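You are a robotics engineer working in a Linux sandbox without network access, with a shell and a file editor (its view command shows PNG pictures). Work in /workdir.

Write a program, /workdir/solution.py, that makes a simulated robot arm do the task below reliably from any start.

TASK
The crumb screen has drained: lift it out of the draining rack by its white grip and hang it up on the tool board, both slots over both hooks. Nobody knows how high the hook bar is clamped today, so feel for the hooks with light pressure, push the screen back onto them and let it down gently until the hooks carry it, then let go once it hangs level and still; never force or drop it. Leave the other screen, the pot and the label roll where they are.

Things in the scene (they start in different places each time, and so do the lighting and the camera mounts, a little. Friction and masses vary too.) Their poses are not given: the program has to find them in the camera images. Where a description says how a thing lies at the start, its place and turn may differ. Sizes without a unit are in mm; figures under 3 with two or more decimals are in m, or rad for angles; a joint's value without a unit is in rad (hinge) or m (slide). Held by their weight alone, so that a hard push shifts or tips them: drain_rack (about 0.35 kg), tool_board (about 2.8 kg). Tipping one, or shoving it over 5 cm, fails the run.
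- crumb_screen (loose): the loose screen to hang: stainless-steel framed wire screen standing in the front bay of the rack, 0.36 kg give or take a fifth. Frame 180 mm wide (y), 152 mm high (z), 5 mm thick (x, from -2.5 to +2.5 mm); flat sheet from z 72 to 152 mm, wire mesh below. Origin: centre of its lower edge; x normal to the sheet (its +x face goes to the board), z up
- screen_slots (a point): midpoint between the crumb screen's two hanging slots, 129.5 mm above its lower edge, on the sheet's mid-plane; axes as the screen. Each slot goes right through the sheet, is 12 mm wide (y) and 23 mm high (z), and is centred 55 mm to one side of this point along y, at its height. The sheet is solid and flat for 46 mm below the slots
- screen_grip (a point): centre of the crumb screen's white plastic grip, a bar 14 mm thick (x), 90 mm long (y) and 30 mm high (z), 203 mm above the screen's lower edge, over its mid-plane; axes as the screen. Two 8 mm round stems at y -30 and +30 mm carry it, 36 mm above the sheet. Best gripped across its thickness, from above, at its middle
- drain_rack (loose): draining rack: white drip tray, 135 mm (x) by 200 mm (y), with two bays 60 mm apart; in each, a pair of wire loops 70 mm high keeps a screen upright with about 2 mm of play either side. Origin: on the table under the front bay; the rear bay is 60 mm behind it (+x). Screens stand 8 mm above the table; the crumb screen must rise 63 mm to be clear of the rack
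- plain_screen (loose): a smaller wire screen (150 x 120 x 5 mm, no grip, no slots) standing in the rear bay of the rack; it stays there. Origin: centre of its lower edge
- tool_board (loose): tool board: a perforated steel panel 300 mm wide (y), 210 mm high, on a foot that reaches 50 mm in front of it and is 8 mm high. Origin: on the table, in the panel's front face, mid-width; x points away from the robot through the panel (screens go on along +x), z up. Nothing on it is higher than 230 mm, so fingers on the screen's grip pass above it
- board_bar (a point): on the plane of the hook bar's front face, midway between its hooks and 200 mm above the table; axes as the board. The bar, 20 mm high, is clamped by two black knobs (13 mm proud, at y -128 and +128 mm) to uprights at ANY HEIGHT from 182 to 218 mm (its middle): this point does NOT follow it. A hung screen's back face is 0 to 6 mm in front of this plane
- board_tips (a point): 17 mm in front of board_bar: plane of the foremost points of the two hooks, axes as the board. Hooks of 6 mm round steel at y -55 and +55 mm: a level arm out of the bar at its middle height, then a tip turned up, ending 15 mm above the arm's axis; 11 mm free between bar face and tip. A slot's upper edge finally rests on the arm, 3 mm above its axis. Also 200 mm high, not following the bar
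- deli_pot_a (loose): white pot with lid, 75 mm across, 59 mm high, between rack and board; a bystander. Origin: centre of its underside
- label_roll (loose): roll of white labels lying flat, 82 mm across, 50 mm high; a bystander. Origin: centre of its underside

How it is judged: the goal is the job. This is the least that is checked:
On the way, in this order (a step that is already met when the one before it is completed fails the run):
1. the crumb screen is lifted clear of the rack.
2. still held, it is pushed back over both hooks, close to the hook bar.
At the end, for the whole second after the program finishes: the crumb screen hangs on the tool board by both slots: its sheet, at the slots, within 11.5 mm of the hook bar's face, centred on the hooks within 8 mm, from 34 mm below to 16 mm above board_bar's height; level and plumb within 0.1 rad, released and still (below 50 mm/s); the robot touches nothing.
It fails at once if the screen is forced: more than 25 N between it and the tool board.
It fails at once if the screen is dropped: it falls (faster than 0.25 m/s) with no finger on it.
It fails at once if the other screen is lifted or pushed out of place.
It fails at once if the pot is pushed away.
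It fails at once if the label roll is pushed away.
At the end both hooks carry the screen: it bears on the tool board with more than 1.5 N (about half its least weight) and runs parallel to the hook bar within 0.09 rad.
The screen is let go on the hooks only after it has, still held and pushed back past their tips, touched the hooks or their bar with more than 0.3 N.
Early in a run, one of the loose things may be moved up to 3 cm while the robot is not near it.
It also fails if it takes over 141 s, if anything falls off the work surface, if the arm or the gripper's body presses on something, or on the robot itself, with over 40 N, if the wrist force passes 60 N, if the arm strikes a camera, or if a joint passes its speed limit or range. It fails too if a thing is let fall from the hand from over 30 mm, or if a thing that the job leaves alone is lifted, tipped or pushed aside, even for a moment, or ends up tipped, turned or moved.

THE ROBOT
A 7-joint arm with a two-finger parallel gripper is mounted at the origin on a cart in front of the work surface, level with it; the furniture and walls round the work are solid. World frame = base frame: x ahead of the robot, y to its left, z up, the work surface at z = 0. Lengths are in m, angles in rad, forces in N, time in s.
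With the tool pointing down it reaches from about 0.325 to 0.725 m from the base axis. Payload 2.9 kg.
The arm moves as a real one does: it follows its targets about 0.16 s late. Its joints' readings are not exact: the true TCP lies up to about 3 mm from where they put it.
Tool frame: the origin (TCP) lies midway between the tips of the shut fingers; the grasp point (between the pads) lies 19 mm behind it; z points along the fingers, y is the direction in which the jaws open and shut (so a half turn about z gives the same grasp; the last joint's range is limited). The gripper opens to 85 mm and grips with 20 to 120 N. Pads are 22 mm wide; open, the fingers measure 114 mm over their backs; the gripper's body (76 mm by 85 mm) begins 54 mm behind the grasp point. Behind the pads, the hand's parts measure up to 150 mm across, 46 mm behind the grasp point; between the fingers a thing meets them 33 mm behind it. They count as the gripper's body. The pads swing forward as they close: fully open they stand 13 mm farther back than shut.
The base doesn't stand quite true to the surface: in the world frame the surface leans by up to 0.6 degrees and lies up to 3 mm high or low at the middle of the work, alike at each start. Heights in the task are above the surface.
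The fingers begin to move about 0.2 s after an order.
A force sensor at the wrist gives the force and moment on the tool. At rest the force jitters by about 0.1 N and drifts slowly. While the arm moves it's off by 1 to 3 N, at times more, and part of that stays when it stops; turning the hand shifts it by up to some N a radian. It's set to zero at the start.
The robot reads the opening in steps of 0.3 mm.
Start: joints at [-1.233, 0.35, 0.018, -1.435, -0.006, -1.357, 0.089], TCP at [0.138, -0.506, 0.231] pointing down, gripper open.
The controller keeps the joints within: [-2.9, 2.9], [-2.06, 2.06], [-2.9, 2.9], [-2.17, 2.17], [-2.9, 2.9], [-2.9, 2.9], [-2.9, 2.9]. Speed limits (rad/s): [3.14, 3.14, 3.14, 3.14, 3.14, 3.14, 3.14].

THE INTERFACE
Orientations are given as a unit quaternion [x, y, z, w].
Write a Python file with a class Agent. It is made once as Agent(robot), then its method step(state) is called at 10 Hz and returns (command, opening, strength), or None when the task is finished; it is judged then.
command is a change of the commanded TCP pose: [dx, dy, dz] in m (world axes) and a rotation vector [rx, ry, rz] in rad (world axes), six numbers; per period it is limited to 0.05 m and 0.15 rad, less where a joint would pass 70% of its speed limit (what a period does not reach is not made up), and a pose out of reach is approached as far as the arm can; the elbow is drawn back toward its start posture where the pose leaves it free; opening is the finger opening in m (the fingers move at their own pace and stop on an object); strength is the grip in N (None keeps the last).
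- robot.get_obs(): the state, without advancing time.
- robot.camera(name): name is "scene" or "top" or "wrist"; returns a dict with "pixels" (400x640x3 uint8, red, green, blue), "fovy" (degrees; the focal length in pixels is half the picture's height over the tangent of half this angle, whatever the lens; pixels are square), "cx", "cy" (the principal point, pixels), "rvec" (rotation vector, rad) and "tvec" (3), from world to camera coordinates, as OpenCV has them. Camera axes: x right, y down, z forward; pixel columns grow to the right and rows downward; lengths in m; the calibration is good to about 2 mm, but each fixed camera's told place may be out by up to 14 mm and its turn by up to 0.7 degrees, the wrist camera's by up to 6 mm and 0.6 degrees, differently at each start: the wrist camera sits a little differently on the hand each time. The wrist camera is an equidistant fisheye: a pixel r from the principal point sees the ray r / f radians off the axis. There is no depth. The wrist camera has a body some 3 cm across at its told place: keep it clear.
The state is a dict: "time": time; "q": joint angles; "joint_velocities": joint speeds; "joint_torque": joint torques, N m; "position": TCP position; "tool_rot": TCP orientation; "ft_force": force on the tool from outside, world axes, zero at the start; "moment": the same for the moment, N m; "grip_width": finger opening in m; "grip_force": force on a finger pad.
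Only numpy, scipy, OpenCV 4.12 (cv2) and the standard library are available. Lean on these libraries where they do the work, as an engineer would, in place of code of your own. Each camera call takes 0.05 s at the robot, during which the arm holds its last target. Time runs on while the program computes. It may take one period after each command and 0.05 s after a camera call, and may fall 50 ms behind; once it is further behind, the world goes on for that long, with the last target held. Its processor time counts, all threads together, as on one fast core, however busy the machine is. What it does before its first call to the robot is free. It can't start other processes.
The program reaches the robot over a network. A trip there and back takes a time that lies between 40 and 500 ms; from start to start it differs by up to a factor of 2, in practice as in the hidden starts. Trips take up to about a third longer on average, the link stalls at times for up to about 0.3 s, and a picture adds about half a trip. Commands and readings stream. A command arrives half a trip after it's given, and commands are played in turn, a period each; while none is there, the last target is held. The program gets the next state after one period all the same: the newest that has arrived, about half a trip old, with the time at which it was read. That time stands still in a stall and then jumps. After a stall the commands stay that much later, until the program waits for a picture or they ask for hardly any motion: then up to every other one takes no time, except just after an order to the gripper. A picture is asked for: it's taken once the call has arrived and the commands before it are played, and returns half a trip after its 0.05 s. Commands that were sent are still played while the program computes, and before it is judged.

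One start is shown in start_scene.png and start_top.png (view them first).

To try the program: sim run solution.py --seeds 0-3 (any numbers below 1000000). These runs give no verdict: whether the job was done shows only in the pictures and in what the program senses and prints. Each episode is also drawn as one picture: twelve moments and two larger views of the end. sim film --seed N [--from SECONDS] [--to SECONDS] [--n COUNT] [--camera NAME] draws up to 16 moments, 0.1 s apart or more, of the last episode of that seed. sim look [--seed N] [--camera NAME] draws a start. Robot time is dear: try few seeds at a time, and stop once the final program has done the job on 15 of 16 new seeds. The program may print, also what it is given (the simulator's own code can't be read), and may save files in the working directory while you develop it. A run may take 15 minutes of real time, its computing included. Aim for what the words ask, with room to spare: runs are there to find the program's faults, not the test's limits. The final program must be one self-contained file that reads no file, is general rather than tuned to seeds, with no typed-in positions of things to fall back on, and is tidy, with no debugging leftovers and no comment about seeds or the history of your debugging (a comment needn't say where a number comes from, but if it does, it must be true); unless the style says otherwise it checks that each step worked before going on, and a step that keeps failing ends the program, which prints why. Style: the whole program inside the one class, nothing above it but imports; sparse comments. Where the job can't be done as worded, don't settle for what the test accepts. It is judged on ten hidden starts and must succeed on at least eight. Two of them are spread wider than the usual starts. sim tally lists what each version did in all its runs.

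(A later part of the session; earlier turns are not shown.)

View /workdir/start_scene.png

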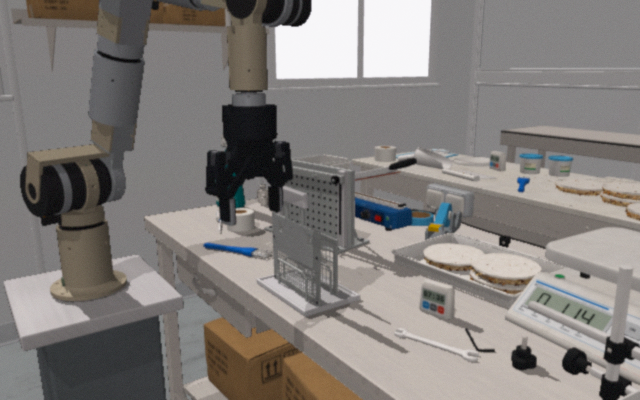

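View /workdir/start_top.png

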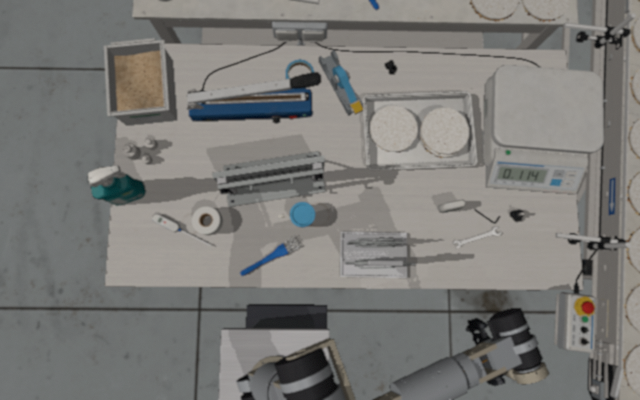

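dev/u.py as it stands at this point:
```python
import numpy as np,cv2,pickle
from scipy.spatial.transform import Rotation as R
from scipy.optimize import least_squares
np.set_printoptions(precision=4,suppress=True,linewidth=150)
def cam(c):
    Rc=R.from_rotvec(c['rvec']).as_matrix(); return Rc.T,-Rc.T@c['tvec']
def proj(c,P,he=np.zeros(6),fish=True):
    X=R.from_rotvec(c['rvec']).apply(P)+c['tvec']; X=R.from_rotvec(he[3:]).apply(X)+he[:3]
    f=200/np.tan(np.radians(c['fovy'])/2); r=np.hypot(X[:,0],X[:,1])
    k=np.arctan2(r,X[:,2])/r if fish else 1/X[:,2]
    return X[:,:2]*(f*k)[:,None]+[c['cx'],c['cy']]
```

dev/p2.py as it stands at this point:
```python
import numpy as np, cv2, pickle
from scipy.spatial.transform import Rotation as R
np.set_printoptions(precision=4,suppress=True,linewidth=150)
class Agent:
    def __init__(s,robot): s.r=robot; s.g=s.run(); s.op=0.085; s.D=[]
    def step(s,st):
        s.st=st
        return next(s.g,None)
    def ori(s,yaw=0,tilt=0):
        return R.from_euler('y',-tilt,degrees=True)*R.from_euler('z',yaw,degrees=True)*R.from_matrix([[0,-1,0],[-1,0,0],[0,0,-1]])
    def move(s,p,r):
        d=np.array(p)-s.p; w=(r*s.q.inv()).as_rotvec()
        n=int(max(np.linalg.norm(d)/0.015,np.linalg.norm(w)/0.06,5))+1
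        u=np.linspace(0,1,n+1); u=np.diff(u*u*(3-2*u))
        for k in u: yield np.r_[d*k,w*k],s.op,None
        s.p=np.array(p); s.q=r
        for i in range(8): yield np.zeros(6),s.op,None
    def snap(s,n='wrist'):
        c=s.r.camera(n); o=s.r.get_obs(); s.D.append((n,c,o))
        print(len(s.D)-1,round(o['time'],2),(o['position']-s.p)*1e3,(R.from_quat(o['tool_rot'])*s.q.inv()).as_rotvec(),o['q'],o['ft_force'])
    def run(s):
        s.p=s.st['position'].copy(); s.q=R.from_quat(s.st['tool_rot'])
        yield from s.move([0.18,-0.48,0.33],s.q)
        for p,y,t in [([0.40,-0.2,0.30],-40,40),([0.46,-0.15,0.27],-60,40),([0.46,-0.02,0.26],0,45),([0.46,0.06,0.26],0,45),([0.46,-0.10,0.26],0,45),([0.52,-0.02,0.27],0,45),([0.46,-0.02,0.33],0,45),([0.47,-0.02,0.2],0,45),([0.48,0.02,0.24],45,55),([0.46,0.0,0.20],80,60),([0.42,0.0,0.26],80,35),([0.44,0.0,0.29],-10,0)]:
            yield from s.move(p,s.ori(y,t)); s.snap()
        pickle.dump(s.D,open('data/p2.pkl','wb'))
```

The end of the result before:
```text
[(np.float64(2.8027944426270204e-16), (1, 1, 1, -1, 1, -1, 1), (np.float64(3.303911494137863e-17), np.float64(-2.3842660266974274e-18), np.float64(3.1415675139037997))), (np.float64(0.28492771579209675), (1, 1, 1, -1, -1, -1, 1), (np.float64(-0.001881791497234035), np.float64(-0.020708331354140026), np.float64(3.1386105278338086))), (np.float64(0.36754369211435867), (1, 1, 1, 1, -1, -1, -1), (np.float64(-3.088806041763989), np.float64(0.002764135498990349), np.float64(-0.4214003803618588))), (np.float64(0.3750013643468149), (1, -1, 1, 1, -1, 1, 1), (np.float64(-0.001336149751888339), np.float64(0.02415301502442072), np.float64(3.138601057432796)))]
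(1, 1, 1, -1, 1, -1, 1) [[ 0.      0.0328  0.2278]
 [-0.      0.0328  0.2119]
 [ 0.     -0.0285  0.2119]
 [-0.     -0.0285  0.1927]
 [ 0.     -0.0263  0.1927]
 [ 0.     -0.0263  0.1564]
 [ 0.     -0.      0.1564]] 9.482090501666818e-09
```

```bash
cd /workdir; cat > dev/ik.py <<'E'
from u import *
L=np.array([[0,.0656,.2278],[0,0,.4238],[0,-.057,0],[0,0,.3854],[0,-.0526,0],[0,0,.3128],[0,0,0]])
AX=np.array([[0,0,1],[0,1,0],[0,0,1],[0,-1,0],[0,0,1],[0,-1,0],[0,0,1.]])
Q0=np.array([-1.233, 0.35, 0.018, -1.435, -0.006, -1.357, 0.089])
def fk(q):
    r=R.identity(); p=np.zeros(3); A=[];O=[]
    for i in range(7):
        A.append(r.apply(AX[i]));O.append(p); r=r*R.from_rotvec(AX[i]*q[i]); p=p+r.apply(L[i])
    A=np.array(A); return p,r*R.from_euler('z',np.pi),np.vstack([np.cross(A,p-np.array(O)).T,A.T])
def ori(yaw=0,tilt=0,base=0):
    return R.from_euler('z',base,degrees=True)*R.from_euler('y',-tilt,degrees=True)*R.from_euler('z',yaw,degrees=True)*R.from_matrix([[0,-1,0],[-1,0,0],[0,0,-1]])
def ik(p,r,q=Q0):
    q=q.copy()
    for i in range(150):
        a,b,J=fk(q); e=np.r_[p-a,(r*b.inv()).as_rotvec()]; e*=min(1,.08/max(np.linalg.norm(e),1e-9))
        Ji=np.linalg.pinv(J,1e-3); q+=Ji@e+.1*(np.eye(7)-Ji@J)@(Q0-q)
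    return q
if __name__=='__main__':
    print(fk(Q0)[0])
    for p,y,t in [([0.40,-0.2,0.30],-40,40),([0.46,-0.15,0.27],-60,40),([0.46,-0.02,0.26],0,45),([0.46,0.06,0.26],0,45),([0.46,-0.10,0.26],0,45),([0.52,-0.02,0.27],0,45),([0.46,-0.02,0.33],0,45),([0.47,-0.02,0.2],0,45),([0.48,0.02,0.24],45,55),([0.46,0.0,0.20],80,60),([0.42,0.0,0.26],80,35),([0.44,0.0,0.29],-10,0),([0.48,0.02,0.28],0,30),([.36,0,.25],0,0),([.36,0,.15],0,0),([.42,0,.2],0,20)]:
        print(p,y,t,ik(np.array(p),ori(y,t)))
E
python3 dev/ik.py
```

```text
[ 0.1386 -0.5063  0.2308]
[0.4, -0.2, 0.3] -40 40 [-1.0377 -0.2721  0.2988 -2.0204  0.6698 -0.9283  1.2543]
[0.46, -0.15, 0.27] -60 40 [-1.0373 -0.2587  0.5439 -2.0859  0.6643 -0.7308  1.7727]
[0.46, -0.02, 0.26] 0 45 [-0.8752 -0.4812  0.712  -2.2737  0.7715 -0.5465  0.9475]
[0.46, 0.06, 0.26] 0 45 [-0.956  -0.677   0.9506 -2.2795  0.8907 -0.5976  1.0951]
[0.46, -0.1, 0.26] 0 45 [-0.8152 -0.3141  0.4503 -2.2028  0.7271 -0.5683  0.7469]
[0.52, -0.02, 0.27] 0 45 [-0.9483 -0.3549  0.87   -2.1711  0.6227 -0.4674  1.118 ]
[0.46, -0.02, 0.33] 0 45 [-0.9246 -0.5481  0.6577 -2.1221  0.709  -0.7628  1.0164]
[0.47, -0.02, 0.2] 0 45 [-0.8229 -0.3388  0.7777 -2.3687  0.8107 -0.3027  0.9001]
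[0.48, 0.02, 0.24] 45 55 [-0.5394 -0.3755  0.6744 -2.4231  0.6913 -0.0811  0.342 ]
[0.46, 0.0, 0.2] 80 60 [-0.3204 -0.249   0.5171 -2.6254  0.3219  0.3076  0.065 ]
[0.42, 0.0, 0.26] 80 35 [-0.5167 -0.4269  0.5182 -2.2281  0.3023 -0.6892  0.0273]
[0.44, 0.0, 0.29] -10 0 [-0.4533  0.0441  0.6017 -1.6567 -0.0251 -1.4486  1.8964]
[0.48, 0.02, 0.28] 0 30 [-1.0074 -0.42    0.9755 -2.0329  0.4508 -0.8505  1.3762]
[0.36, 0, 0.25] 0 0 [-0.7291 -0.1975  0.7844 -1.9454  0.1429 -1.3392  1.5833]
[0.36, 0, 0.15] 0 0 [-0.523  -0.0541  0.6633 -2.1295  0.0383 -1.055   1.6915]
[0.42, 0, 0.2] 0 20 [-0.8969 -0.3272  0.9198 -2.1798  0.3324 -0.8325  1.4294]
```

```bash
cd /workdir; python3 - <<'E'
import re,sys
sys.path.insert(0,'dev')
from ik import *
V=[([0.33,-0.40,0.25],40,25),([0.35,-0.30,0.23],0,25),([0.40,-0.27,0.26],-50,25),([0.44,-0.08,0.30],-50,25),([0.46,-0.08,0.27],0,25),([0.46,0.0,0.27],0,25),([0.46,0.08,0.27],0,25),([0.52,0.0,0.28],0,25),([0.46,0,0.36],0,25),([0.46,0.0,0.27],45,25),([0.48,0.05,0.27],-45,25),([0.44,0.0,0.29],-10,0),([0.49,0.0,0.29],-10,0)]
for p,y,t in V: print(ik(np.array(p),ori(y,t)))
s=open('dev/p2.py').read()
s=re.sub(r"for p,y,t in .*:\n",f"for p,y,t in {V}:\n",s)
open('dev/p2.py','w').write(s)
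E
sim run dev/p2.py --seeds 1; python3 -c "
import cv2,numpy as np,pickle
D=pickle.load(open('data/p2.pkl','rb'))
I=[d[1]['pixels'][...,::-1] for d in D]; I+=[I[0]*0]*2
cv2.imwrite('m.png',np.vstack([np.hstack(I[i:i+3]) for i in range(0,15,3)]))"
```

View /workdir/m.png

```text
[-1.1381  0.1564  0.1339 -1.6557  0.3852 -1.1187 -0.2684]
[-0.9745 -0.0027  0.1418 -1.8884  0.3845 -0.9872  0.5679]
[-0.9166 -0.0185  0.237  -1.8303  0.3249 -1.0054  1.6344]
[-1.165  -0.3798  0.8248 -1.9526  0.4713 -1.0619  1.9737]
[-0.829  -0.2154  0.6418 -1.9804  0.2535 -0.914   1.288 ]
[-0.9301 -0.3484  0.8933 -2.0235  0.3447 -0.9183  1.4119]
[-1.1106 -0.5578  1.1333 -2.0012  0.5704 -0.9878  1.4206]
[-0.6569 -0.1061  0.7568 -1.8899  0.0321 -0.8949  1.6693]
[-0.9505 -0.374   0.8282 -1.8046  0.342  -1.1644  1.4061]
[-0.6774 -0.2638  0.7059 -2.0188  0.192  -0.8931  0.7466]
[-1.4128 -0.6975  1.1941 -1.9485  0.8117 -1.1029  1.9449]
[-0.4533  0.0441  0.6017 -1.6567 -0.0251 -1.4486  1.8964]
[-0.2913  0.1851  0.4667 -1.5012 -0.0833 -1.4751  1.9218]
seed 1: ran (36.66 s)
  peaks (forces smoothed over 0.04 s; joint_speed as a share of its limit): {'wrist_N': 2.28, 'joint_speed': 0.33}
  printed:
    0 4.13 [-4.7255 -0.0351 -0.1711] [ 0.0029  0.0025 -0.0061] [-1.0989  0.1609  0.0797 -1.6504  0.3941 -1.1259 -0.2767] [ 0.0716  0.4265 -0.0742]
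    1 6.72 [-4.9329  0.0473  0.3056] [ 0.0037  0.0018 -0.006 ] [-0.852   0.012   0.0087 -1.8722  0.3851 -0.9939  0.5653] [-0.2327  0.0909  0.0295]
    2 9.64 [-4.4642 -0.6598  0.8627] [ 0.0036 -0.0002 -0.0051] [-0.6861  0.0127 -0.0041 -1.7967  0.3242 -1.0119  1.6307] [-0.2713  0.0866 -0.0517]
    3 12.43 [-5.395  -1.9812 -0.3992] [ 0.0054  0.0017 -0.0085] [-0.2646 -0.1813  0.1182 -1.9036  0.0993 -0.9894  2.273 ] [-0.3774 -0.0141  0.2886]
    4 15.33 [-4.5952 -0.6092  0.02  ] [ 0.0035  0.0024 -0.0053] [-0.0626 -0.0936 -0.0456 -1.9075  0.0542 -0.8968  1.4433] [-0.0901  0.079  -0.0383]
    5 17.32 [-5.8101 -0.9025 -0.2339] [ 0.0034  0.0028 -0.0059] [ 0.0926 -0.1322  0.0363 -1.9604 -0.0634 -0.884   1.7366] [-0.1251  0.094   0.0996]
    6 19.35 [-5.4743 -1.3957 -1.2346] [ 0.0025  0.0049 -0.0064] [ 0.2672 -0.1147  0.0927 -1.964  -0.1778 -0.8933  2.0229] [ 0.15   -0.0216 -0.0379]
    7 21.44 [-4.3482 -0.5448  0.3352] [ 0.0034  0.0017 -0.0051] [ 0.1793  0.0252 -0.0677 -1.783  -0.0567 -0.9019  1.7141] [-0.1097 -0.1295  0.133 ]
    8 23.55 [-4.4201 -0.7316  0.2618] [ 0.0035  0.002  -0.0058] [ 0.2071 -0.1444 -0.0626 -1.7312 -0.0758 -1.125   1.7384] [0.0934 0.3009 0.3378]
    9 26.33 [-4.3969 -0.8612  0.2862] [ 0.0014  0.002  -0.0061] [ 0.2722 -0.1083 -0.1234 -1.9374 -0.0985 -0.8838  0.9843] [0.3263 0.264  0.082 ]
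    10 30.46 [-4.3111 -0.5414  0.3146] [ 0.0049  0.0004 -0.0054] [ 0.2612 -0.0686  0.0053 -1.9128 -0.1417 -0.8795  2.6966] [-0.3525  0.1386 -0.0562]
    11 33.17 [-4.293  -0.375   0.3114] [ 0.0012  0.0016 -0.0057] [ 0.1438  0.1299 -0.0502 -1.5589  0.0079 -1.4544  1.8442] [-0.25    0.0107  0.3624]
    12 35.18 [-4.183  -0.5816  0.3259] [ 0.0012  0.0015 -0.0063] [ 0.1032  0.2431 -0.0183 -1.4221  0.0057 -1.4778  1.8366] [-0.1787 -0.171   0.3077]
seed 1 drawn, picture: /workdir/pics/film_3_1.png
1 run
```

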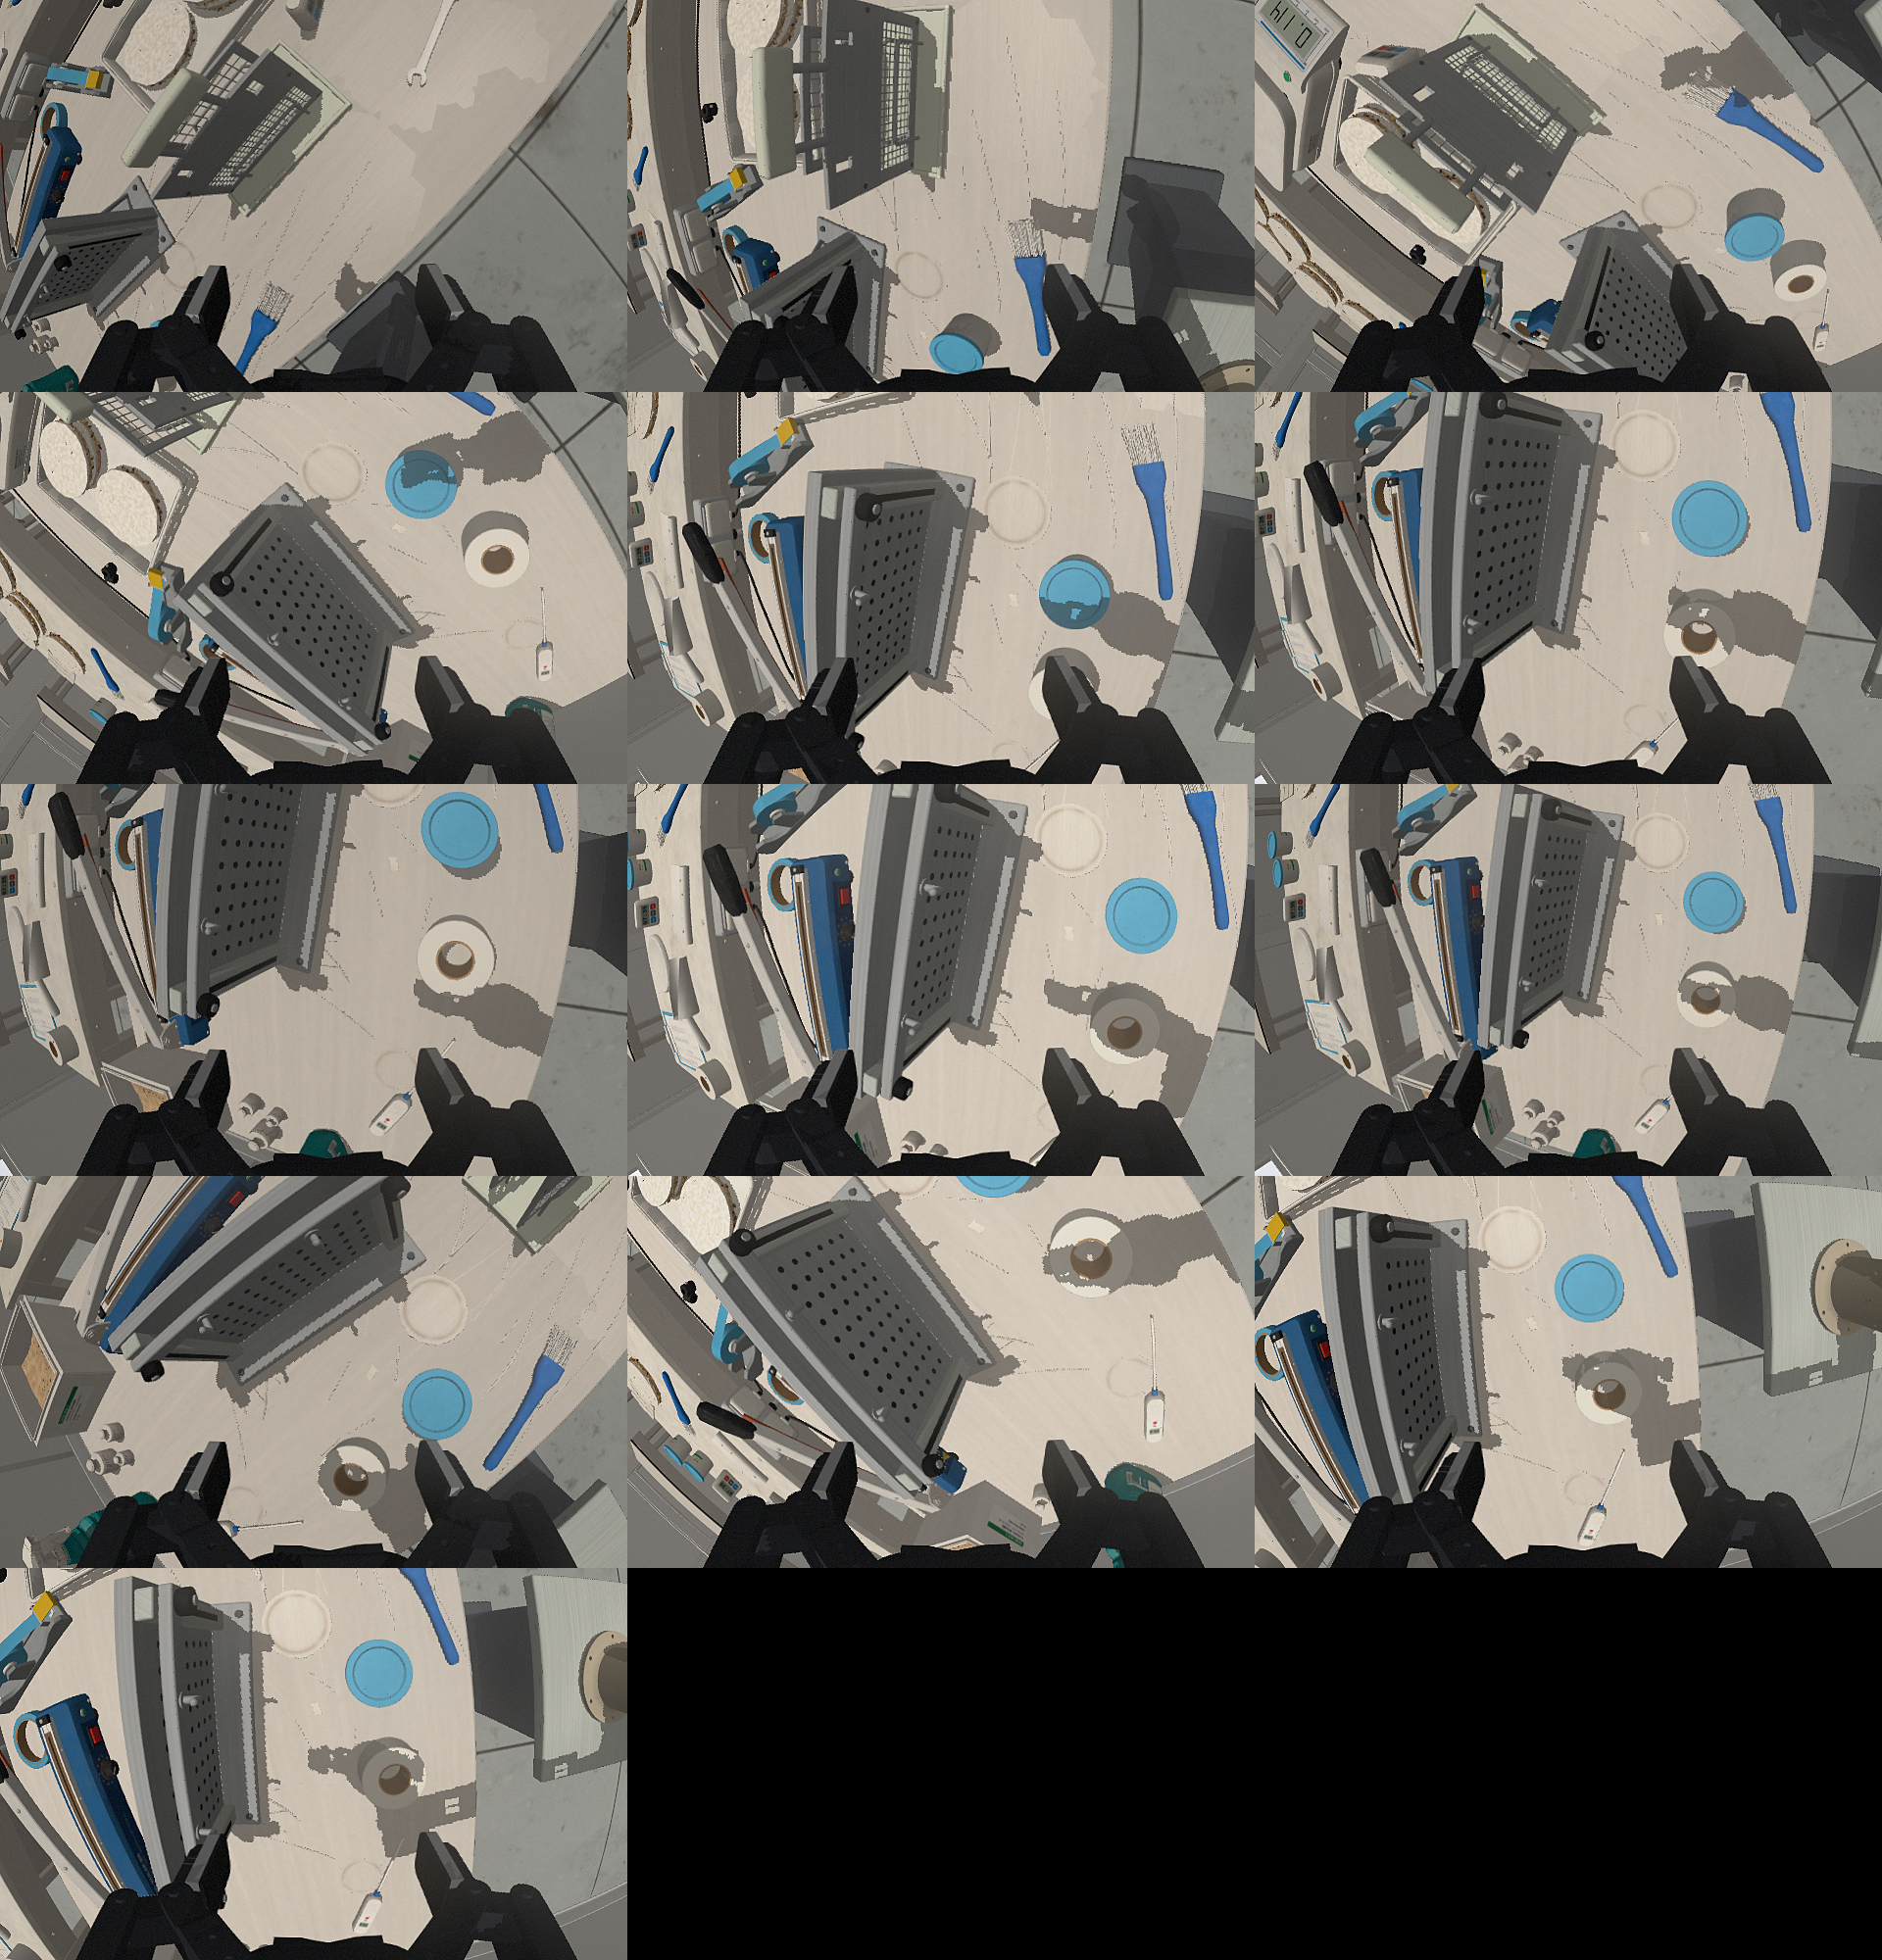

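```bash
cd /workdir; cat > dev/a2.py <<'E'
from u import *
from scipy.spatial import cKDTree as T
D=pickle.load(open('data/p2.pkl','rb'))+[pickle.load(open('data/p1.pkl','rb'))[k] for k in (4,7,8)]
def blobs(c):
    g=cv2.cvtColor(c['pixels'],cv2.COLOR_RGB2GRAY).astype(np.float32)
    g=cv2.GaussianBlur(g,(0,0),0.6)
    cl=cv2.morphologyEx(g,cv2.MORPH_CLOSE,np.ones((11,11)))
    d=1-g/cl
    n,l,st,ce=cv2.connectedComponentsWithStats((d>0.3).astype(np.uint8))
    from scipy import ndimage as N
    ce=np.array(N.center_of_mass(d-.25,l,range(n)))[:,::-1]
    return ce[(st[:,4]>4)&(st[:,4]<90)]
def grid(p):
    j,i=np.mgrid[0:6,0:10]
    P=np.c_[0*i.ravel(),(4.5-i.ravel())*p[6],-j.ravel()*p[7]]
    return R.from_rotvec(p[3:6]).apply(P)+p[:3]
B={k:blobs(D[k][1]) for k in range(3,len(D))}
x=np.load('data/x1.npy')
for th in (4,3,2,2,2):
    M={}
    for k in B:
        d,i=T(B[k]).query(proj(D[k][1],grid(x),x[8:])); M[k]=(d<th,B[k][i])
    s=least_squares(lambda x:np.concatenate([(proj(D[k][1],grid(x),x[8:])-M[k][1])[M[k][0]].ravel() for k in B]+[x[8:11]/.004,x[11:]/.007]),x,x_scale=.01); x=s.x
    print(x*1e3,[int(M[k][0].sum()) for k in B],s.fun.std())
for k in B:
    r=(proj(D[k][1],grid(x),x[8:])-M[k][1])[M[k][0]]; print(k,r.mean(0),r.std(0))
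np.save('data/x2.npy',x)
def rect(k,xo):
    y,z=np.meshgrid(np.arange(.17,-.17,-.00025),np.arange(.08,-.17,-.00025))
    P=R.from_rotvec(x[3:6]).apply(np.c_[y.ravel()*0+xo,y.ravel(),z.ravel()])+x[:3]
    uv=proj(D[k][1],P,x[8:]).reshape(*y.shape,2).astype(np.float32)
    return cv2.remap(D[k][1]['pixels'][...,::-1],uv,None,cv2.INTER_CUBIC)
cv2.imwrite('m.png',rect(10,0))
z=lambda a,k:cv2.resize(a,None,fx=k,fy=k,interpolation=cv2.INTER_CUBIC)
cv2.imwrite('m2.png',np.hstack([z(D[10][1]['pixels'][:340,50:400,::-1],3),z(D[7][1]['pixels'][:340,210:420,::-1],3)]))
E
python3 dev/a2.py
```

View /workdir/m.png

View /workdir/m2.png

```text
[ 604.1062  -16.8354  157.58     -2.3827  -19.6215 -182.8228   21.1635   21.3761   -5.3445   -7.4953    4.7064  -16.9422    7.0682    7.4235] [14, 5, 59, 34, 26, 48, 49, 60, 15, 19, 53, 60, 60] 1.1835565959700218
[ 606.2171  -16.6022  154.7614   -8.5402  -17.9464 -188.3357   21.4118   21.3943   -8.399    -9.7639    4.5772  -24.2705   15.3917    6.0675] [0, 9, 59, 50, 49, 48, 49, 60, 8, 17, 53, 60, 60] 1.0537511170481813
[ 606.2517  -16.5604  153.8757   -8.8254  -21.4776 -189.8869   21.4886   21.4635  -10.1578  -11.0572    4.8645  -27.8537   19.2276    6.7676] [0, 1, 59, 34, 49, 18, 48, 59, 0, 12, 40, 59, 47] 0.8393924333288844
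[ 606.1479  -16.4474  153.3782   -9.825   -25.8257 -189.2404   21.6065   21.5194  -12.0268  -11.3109    5.7427  -28.3902   23.5332    7.7831] [0, 1, 59, 48, 49, 7, 47, 59, 0, 13, 37, 59, 40] 0.7845897080565536
[ 606.1748  -16.5806  152.8659   -8.1805  -26.5204 -187.5237   21.6684   21.4835  -13.4032  -10.6718    6.2796  -26.6316   26.7355    8.4275] [0, 0, 59, 50, 49, 0, 47, 59, 0, 13, 34, 59, 35] 0.727230654024105
3 [nan nan] [nan nan]
4 [nan nan] [nan nan]
5 [0.4418 0.4241] [0.0961 0.1499]
6 [-0.7374 -0.6686] [0.117  0.2147]
7 [0.8279 0.2175] [0.1256 0.3081]
8 [nan nan] [nan nan]
9 [ 0.4797 -0.3203] [0.7264 0.4134]
10 [0.0038 0.5062] [0.313  0.8161]
11 [nan nan] [nan nan]
12 [-0.6208 -0.4232] [0.5322 0.8801]
13 [-0.6     0.0662] [0.8848 0.4761]
14 [-0.6088  0.2927] [0.3781 0.1992]
15 [ 0.2623 -0.9009] [0.156  0.6885]
/workdir/dev/a2.py:26: RuntimeWarning: Mean of empty slice.
  r=(proj(D[k][1],grid(x),x[8:])-M[k][1])[M[k][0]]; print(k,r.mean(0),r.std(0))
numpy/_core/_methods.py:136: RuntimeWarning: invalid value encountered in divide
  ret = um.true_divide(
numpy/_core/_methods.py:222: RuntimeWarning: Degrees of freedom <= 0 for slice
  ret = _var(a, axis=axis, dtype=dtype, out=out, ddof=ddof,
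numpy/_core/_methods.py:180: RuntimeWarning: invalid value encountered in divide
  arrmean = um.true_divide(arrmean, div, out=arrmean,
numpy/_core/_methods.py:211: RuntimeWarning: invalid value encountered in divide
  ret = um.true_divide(
```

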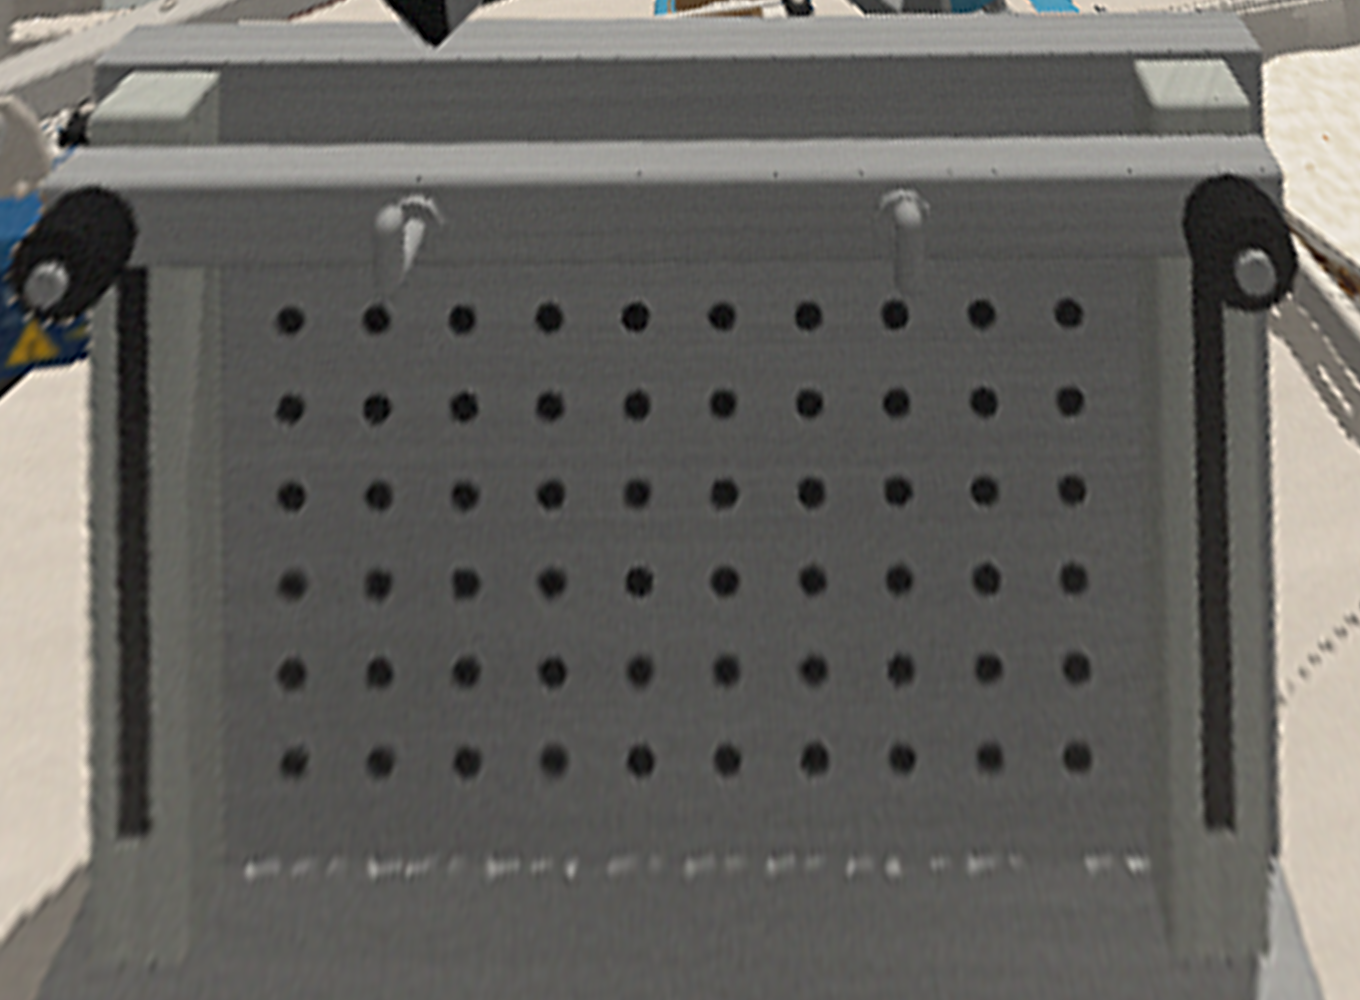

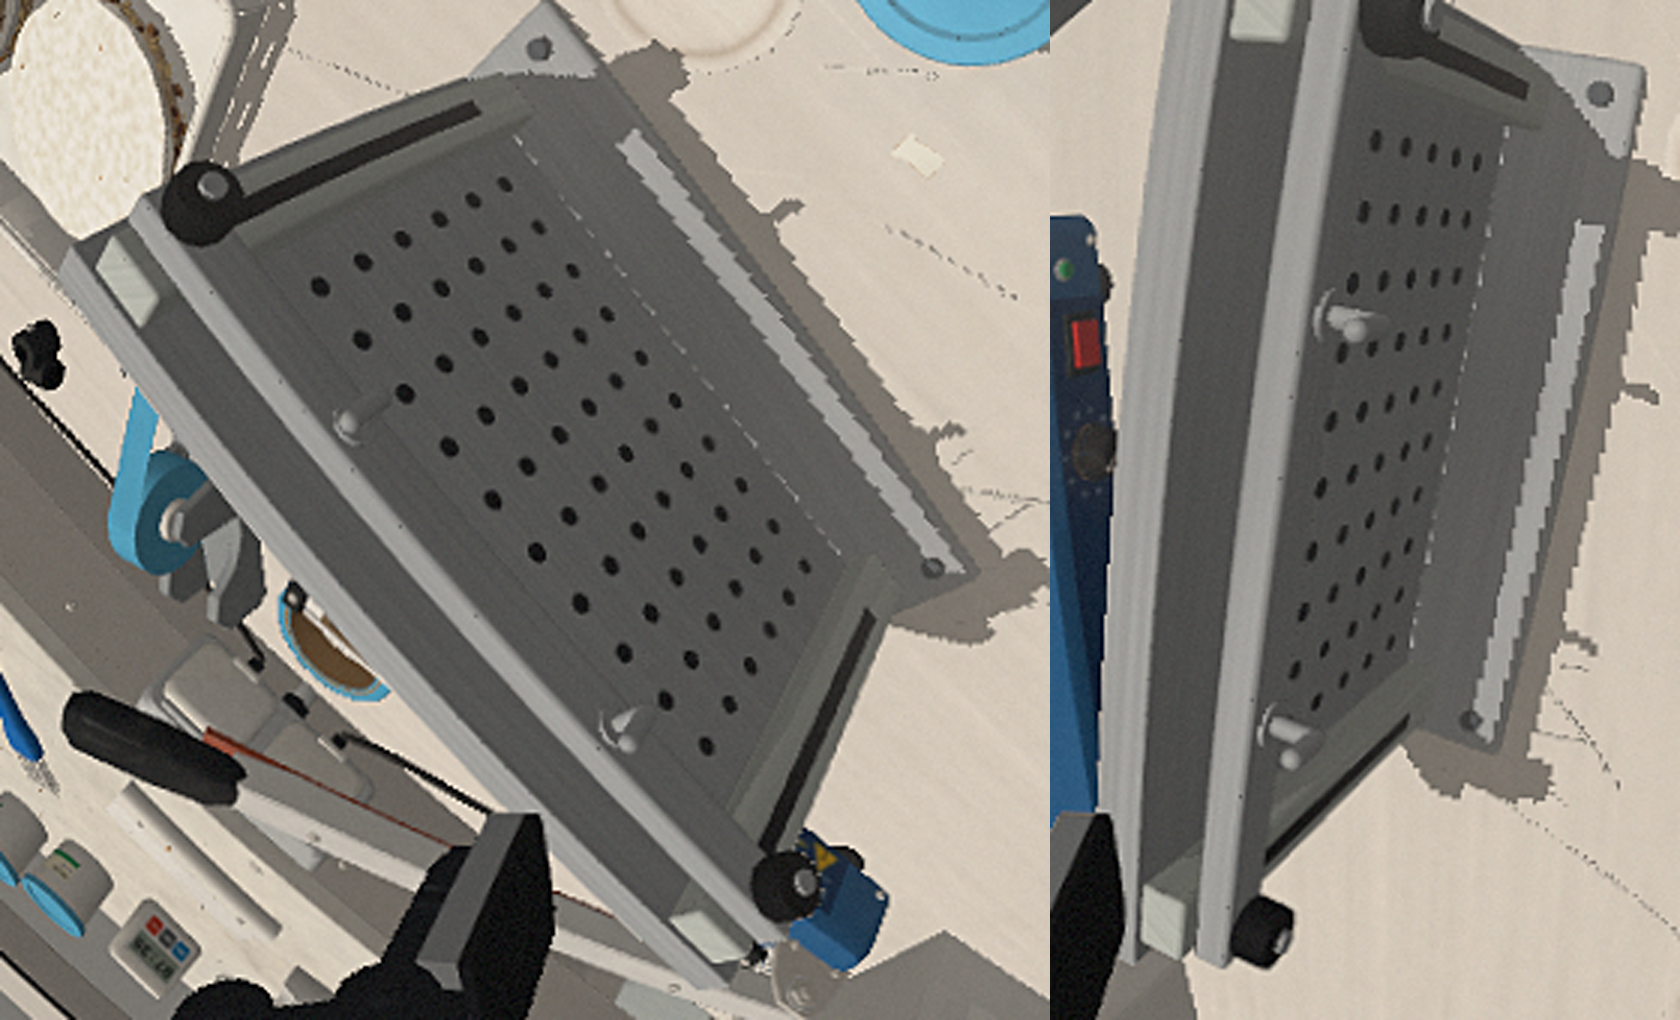

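```bash
cd /workdir; python3 - <<'E'
s=open('dev/a2.py').read()
s=s[:s.index("x=np.load")]+'''
x=np.r_[0.6185,-0.02,0.1452,0,0,-0.1927,.022,.022,np.zeros(6)]
M={};I=[]
for k in B:
    uv=proj(D[k][1],grid(x)); t=T(B[k])
    sh=np.mgrid[-14:15,-14:15].reshape(2,-1).T
    w=np.repeat([1,1,1,1,1,2],10)
    e=(np.minimum(t.query(uv[None]+sh[:,None])[0],3)*w).mean(1); sh=sh[e.argmin()]
    d,i=t.query(uv+sh); M[k]=(d<2.5,B[k][i]); print(k,sh,(d<2.5).sum())
    for it in range(2):
        s=least_squares(lambda h:(proj(D[k][1],grid(x),h)-M[k][1])[M[k][0]].ravel(),np.zeros(6),loss='soft_l1',f_scale=.3)
        d,i=t.query(proj(D[k][1],grid(x),s.x)); M[k]=(d<.8,B[k][i])
    print('  ',s.fun.std(),M[k][0].sum())
    im=D[k][1]['pixels'][...,::-1].copy()
    for p in uv: cv2.circle(im,tuple(np.int32(p+.5)),1,(0,0,255),-1)
    for p in M[k][1][M[k][0]]: cv2.circle(im,tuple(np.int32(p+.5)),1,(0,255,0),-1)
    I.append(im[:,60:460])
cv2.imwrite('m.png',np.vstack([np.hstack(I[i:i+4]) for i in (0,4,8)]))
s=least_squares(lambda x:np.concatenate([(proj(D[k][1],grid(x),x[8:])-M[k][1])[M[k][0]].ravel() for k in B]+[x[8:11]/.004,x[11:]/.007]),x,x_scale=.01); x=s.x
print(x*1e3,s.fun.std())
for k in B:
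    r=(proj(D[k][1],grid(x),x[8:])-M[k][1])[M[k][0]]; print(k,r.mean(0),r.std(0))
pickle.dump((x,M,D),open('data/x2.pkl','wb'))
'''
open('dev/a3.py','w').write(s)
E
python3 dev/a3.py
```

View /workdir/m.png

```text
3 [0 1] 60
   0.06913289889544148 60
4 [0 4] 55
   0.12011948048850088 50
5 [2 4] 59
   0.0652807497004906 59
6 [3 5] 52
   0.06737224299948753 50
7 [1 5] 49
   0.10131472837711376 49
8 [1 5] 48
   0.10015753849088732 48
9 [-1  8] 49
   0.08966516960578431 46
10 [2 0] 60
   0.06122859999903634 60
11 [2 3] 49
   0.0709162126774393 49
12 [2 4] 39
   0.11337633110434592 38
13 [-3  1] 58
   0.08686709135130946 58
14 [2 5] 60
   0.16591323819522916 60
15 [0 0] 60
   0.061797462065542444 60
[ 615.1397  -18.5244  141.634    10.0189   -2.9051 -165.4445   21.9957   22.0761   -0.5046    1.0682    1.0468   -6.4479   -7.4103    8.0667] 0.5383203554781265
3 [0.2647 0.0644] [0.0831 0.1022]
4 [0.6717 0.2393] [0.0802 0.1231]
5 [0.091  0.1004] [0.0713 0.1441]
6 [-0.5781  0.1352] [0.0586 0.172 ]
7 [0.1016 0.5042] [0.1069 0.1678]
8 [-0.0654 -0.3106] [0.0974 0.1781]
9 [ 0.5903 -0.381 ] [0.1978 0.1513]
10 [-0.0673  1.4391] [0.0718 0.0879]
11 [-0.3267 -1.0599] [0.0884 0.2288]
12 [-0.184  -0.7733] [0.0779 0.2512]
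13 [ 0.0412 -0.1532] [0.1808 0.0871]
14 [-0.2142  0.5071] [0.2337 0.1473]
15 [-0.2877 -0.8567] [0.2076 0.1832]
```

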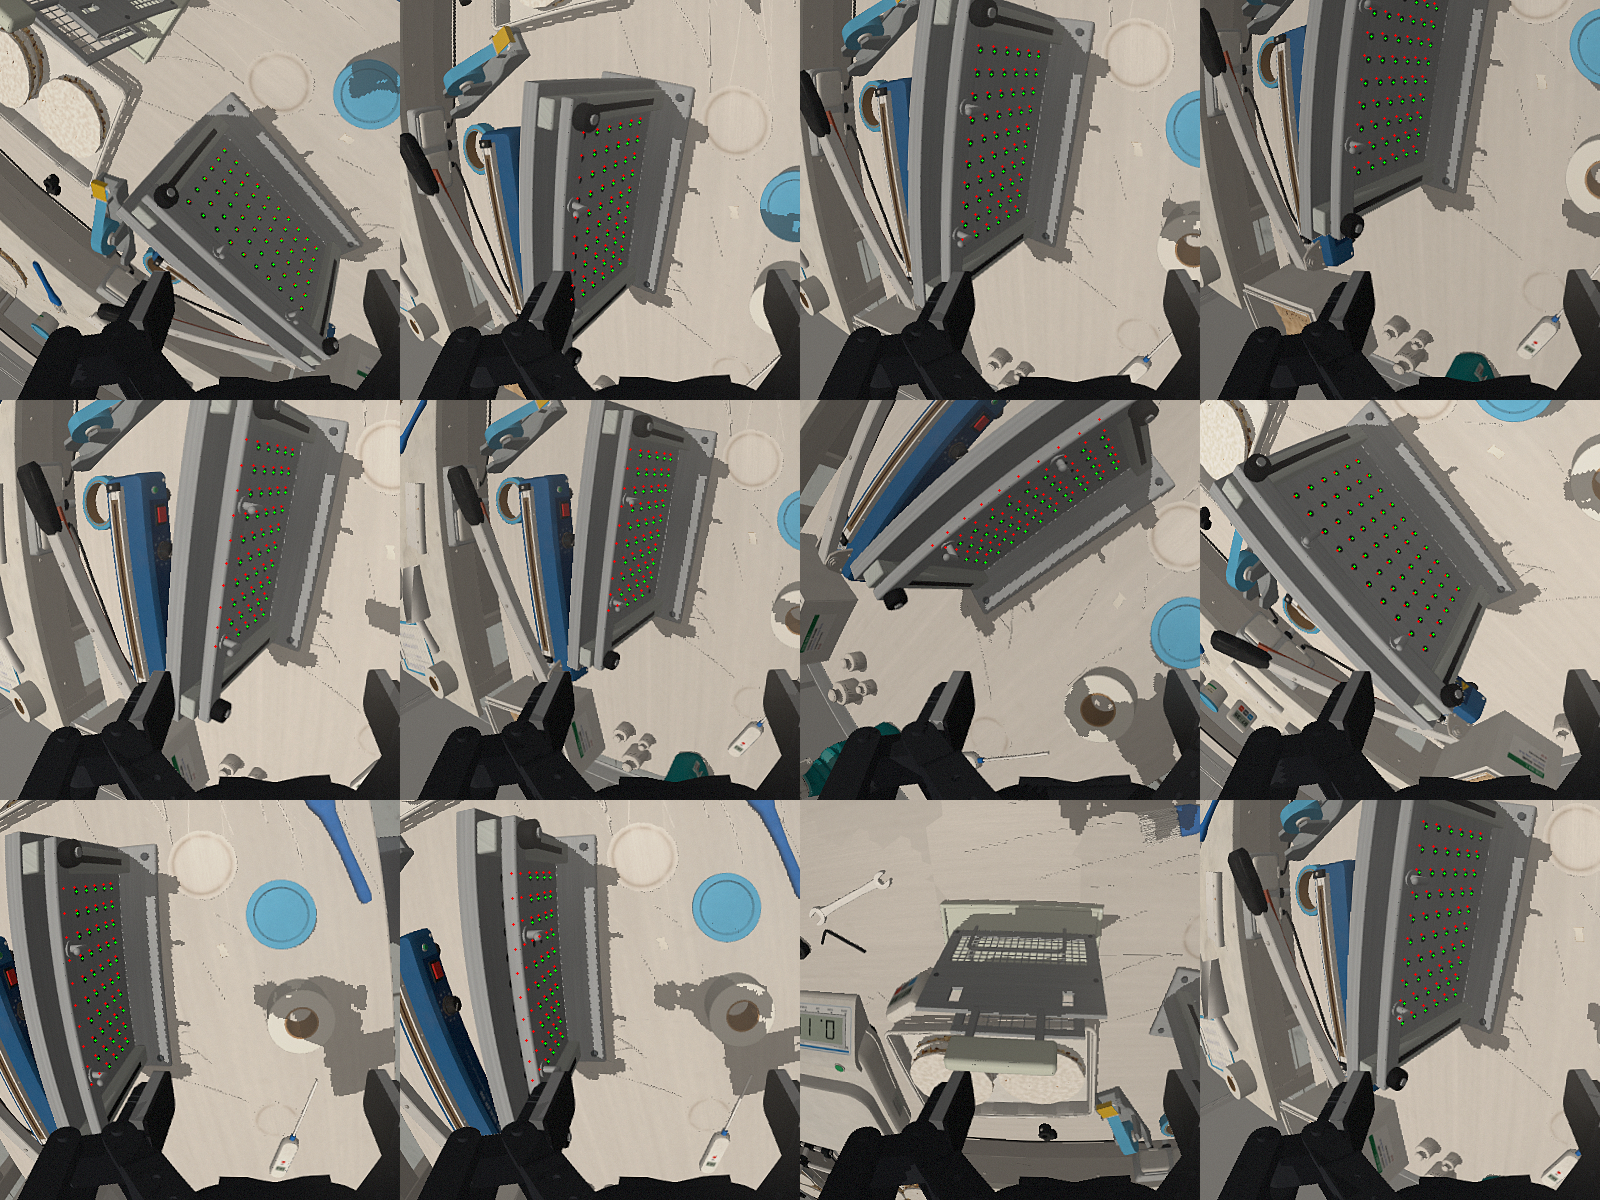

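```bash
cd /workdir; cat > dev/a4.py <<'E'
from u import *
x,M,D=pickle.load(open('data/x2.pkl','rb'))
j,i=np.mgrid[0:6,0:10]
G=np.c_[0*i.ravel(),(4.5-i.ravel())*.022,.14-j.ravel()*.022]
W=lambda P:R.from_rotvec(x[3:6]).apply(np.atleast_2d(P)-[0,0,.14])+x[:3]
H={k:least_squares(lambda h:(proj(D[k][1],W(G),h)-M[k][1])[M[k][0]].ravel(),np.zeros(6),loss='soft_l1',f_scale=.2).x for k in M}
a=lambda u,v:[(u+.5)/3-.5+50,(v+.5)/3-.5]; b=lambda u,v:[(u-1050+.5)/3-.5+210,(v+.5)/3-.5]; c=lambda u,v:[489.5-(u+.5)/4,319.5-(v+.5)/4]
F={'stud-':{10:a(213,184),15:c(1356,523)},'stud+':{10:a(805,880),7:b(1283,940),15:c(192,270)},'tip-':{10:a(348,426),7:b(1355,330),15:c(1031,396)},'tip+':{10:a(627,742),7:b(1290,759),15:c(490,283)},
'slotend-':{10:a(477,108),7:b(1528,90),15:c(1149,822)},'slotend+':{10:a(872,612),7:b(1409,720),15:c(321,621)},'foot-':{10:a(545,0),7:b(1645,66),15:c(1172,984)},'bolt-':{10:a(539,48),7:b(1600,93),15:c(1132,929)},'bolt+':{10:a(933,568),7:b(1470,720),15:c(292,717)},'paneltopfront-':{10:a(75,243),15:c(1450,355)},'bartopfront+':{7:b(1228,967),10:a(765,945)},'uprtop':{7:b(1287,41),10:a(160,303),15:c(1318,375)}}
for n,f in F.items():
    s=least_squares(lambda P:np.concatenate([proj(D[k][1],W(P),H[k])[0]-f[k] for k in f]),[0,0,.1]); print(n,s.x*1e3,s.fun.std())
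def rect(k,xo):
    y,z=np.meshgrid(np.arange(.17,-.17,-.0005),np.arange(.24,-.01,-.0005))
    uv=proj(D[k][1],W(np.c_[y.ravel()*0+xo,y.ravel(),z.ravel()]),H[k]).reshape(*y.shape,2).astype(np.float32)
    return cv2.remap(D[k][1]['pixels'][...,::-1],uv,None,cv2.INTER_CUBIC)
I=[np.median([rect(k,xo) for k in (3,5,8,10,11,14,15)],0) for xo in (0,-.016,-.024,-.037)]
cv2.imwrite('m.png',np.vstack([np.hstack(I[:2]),np.hstack(I[2:])]))
pickle.dump(H,open('data/H.pkl','wb'))
E
python3 dev/a4.py
```

View /workdir/m.png

```text
stud- [ -55.1371 -122.3132  199.155 ] 0.1951793084650335
stud+ [-41.0471 128.4387 186.5602] 0.3370760108112815
tip- [-41.889  -55.0267 200.694 ] 0.502426273971334
tip+ [-41.4807  54.9431 199.7898] 0.17432546127048507
slotend- [ -16.5264 -128.2145   36.1117] 0.35964769500162996
slotend+ [-16.6188 128.1406  35.6041] 0.08687334495999005
foot- [ -49.7045 -148.9415    3.0963] 0.31108853490754607
bolt- [ -34.6684 -135.1195    4.3129] 0.1378057607036097
bolt+ [-34.5395 135.3954   4.7204] 0.1278078302374408
paneltopfront- [ -58.8377 -122.508   244.052 ] 0.3087362727727006
bartopfront+ [-34.1325 128.5972 208.163 ] 0.9676051411066152
uprtop [ -14.9802 -116.2211  202.4956] 0.736144316740934
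[ WARN:0@1.002] global loadsave.cpp:1063 imwrite_ Unsupported depth image for selected encoder is fallbacked to CV_8U.
```

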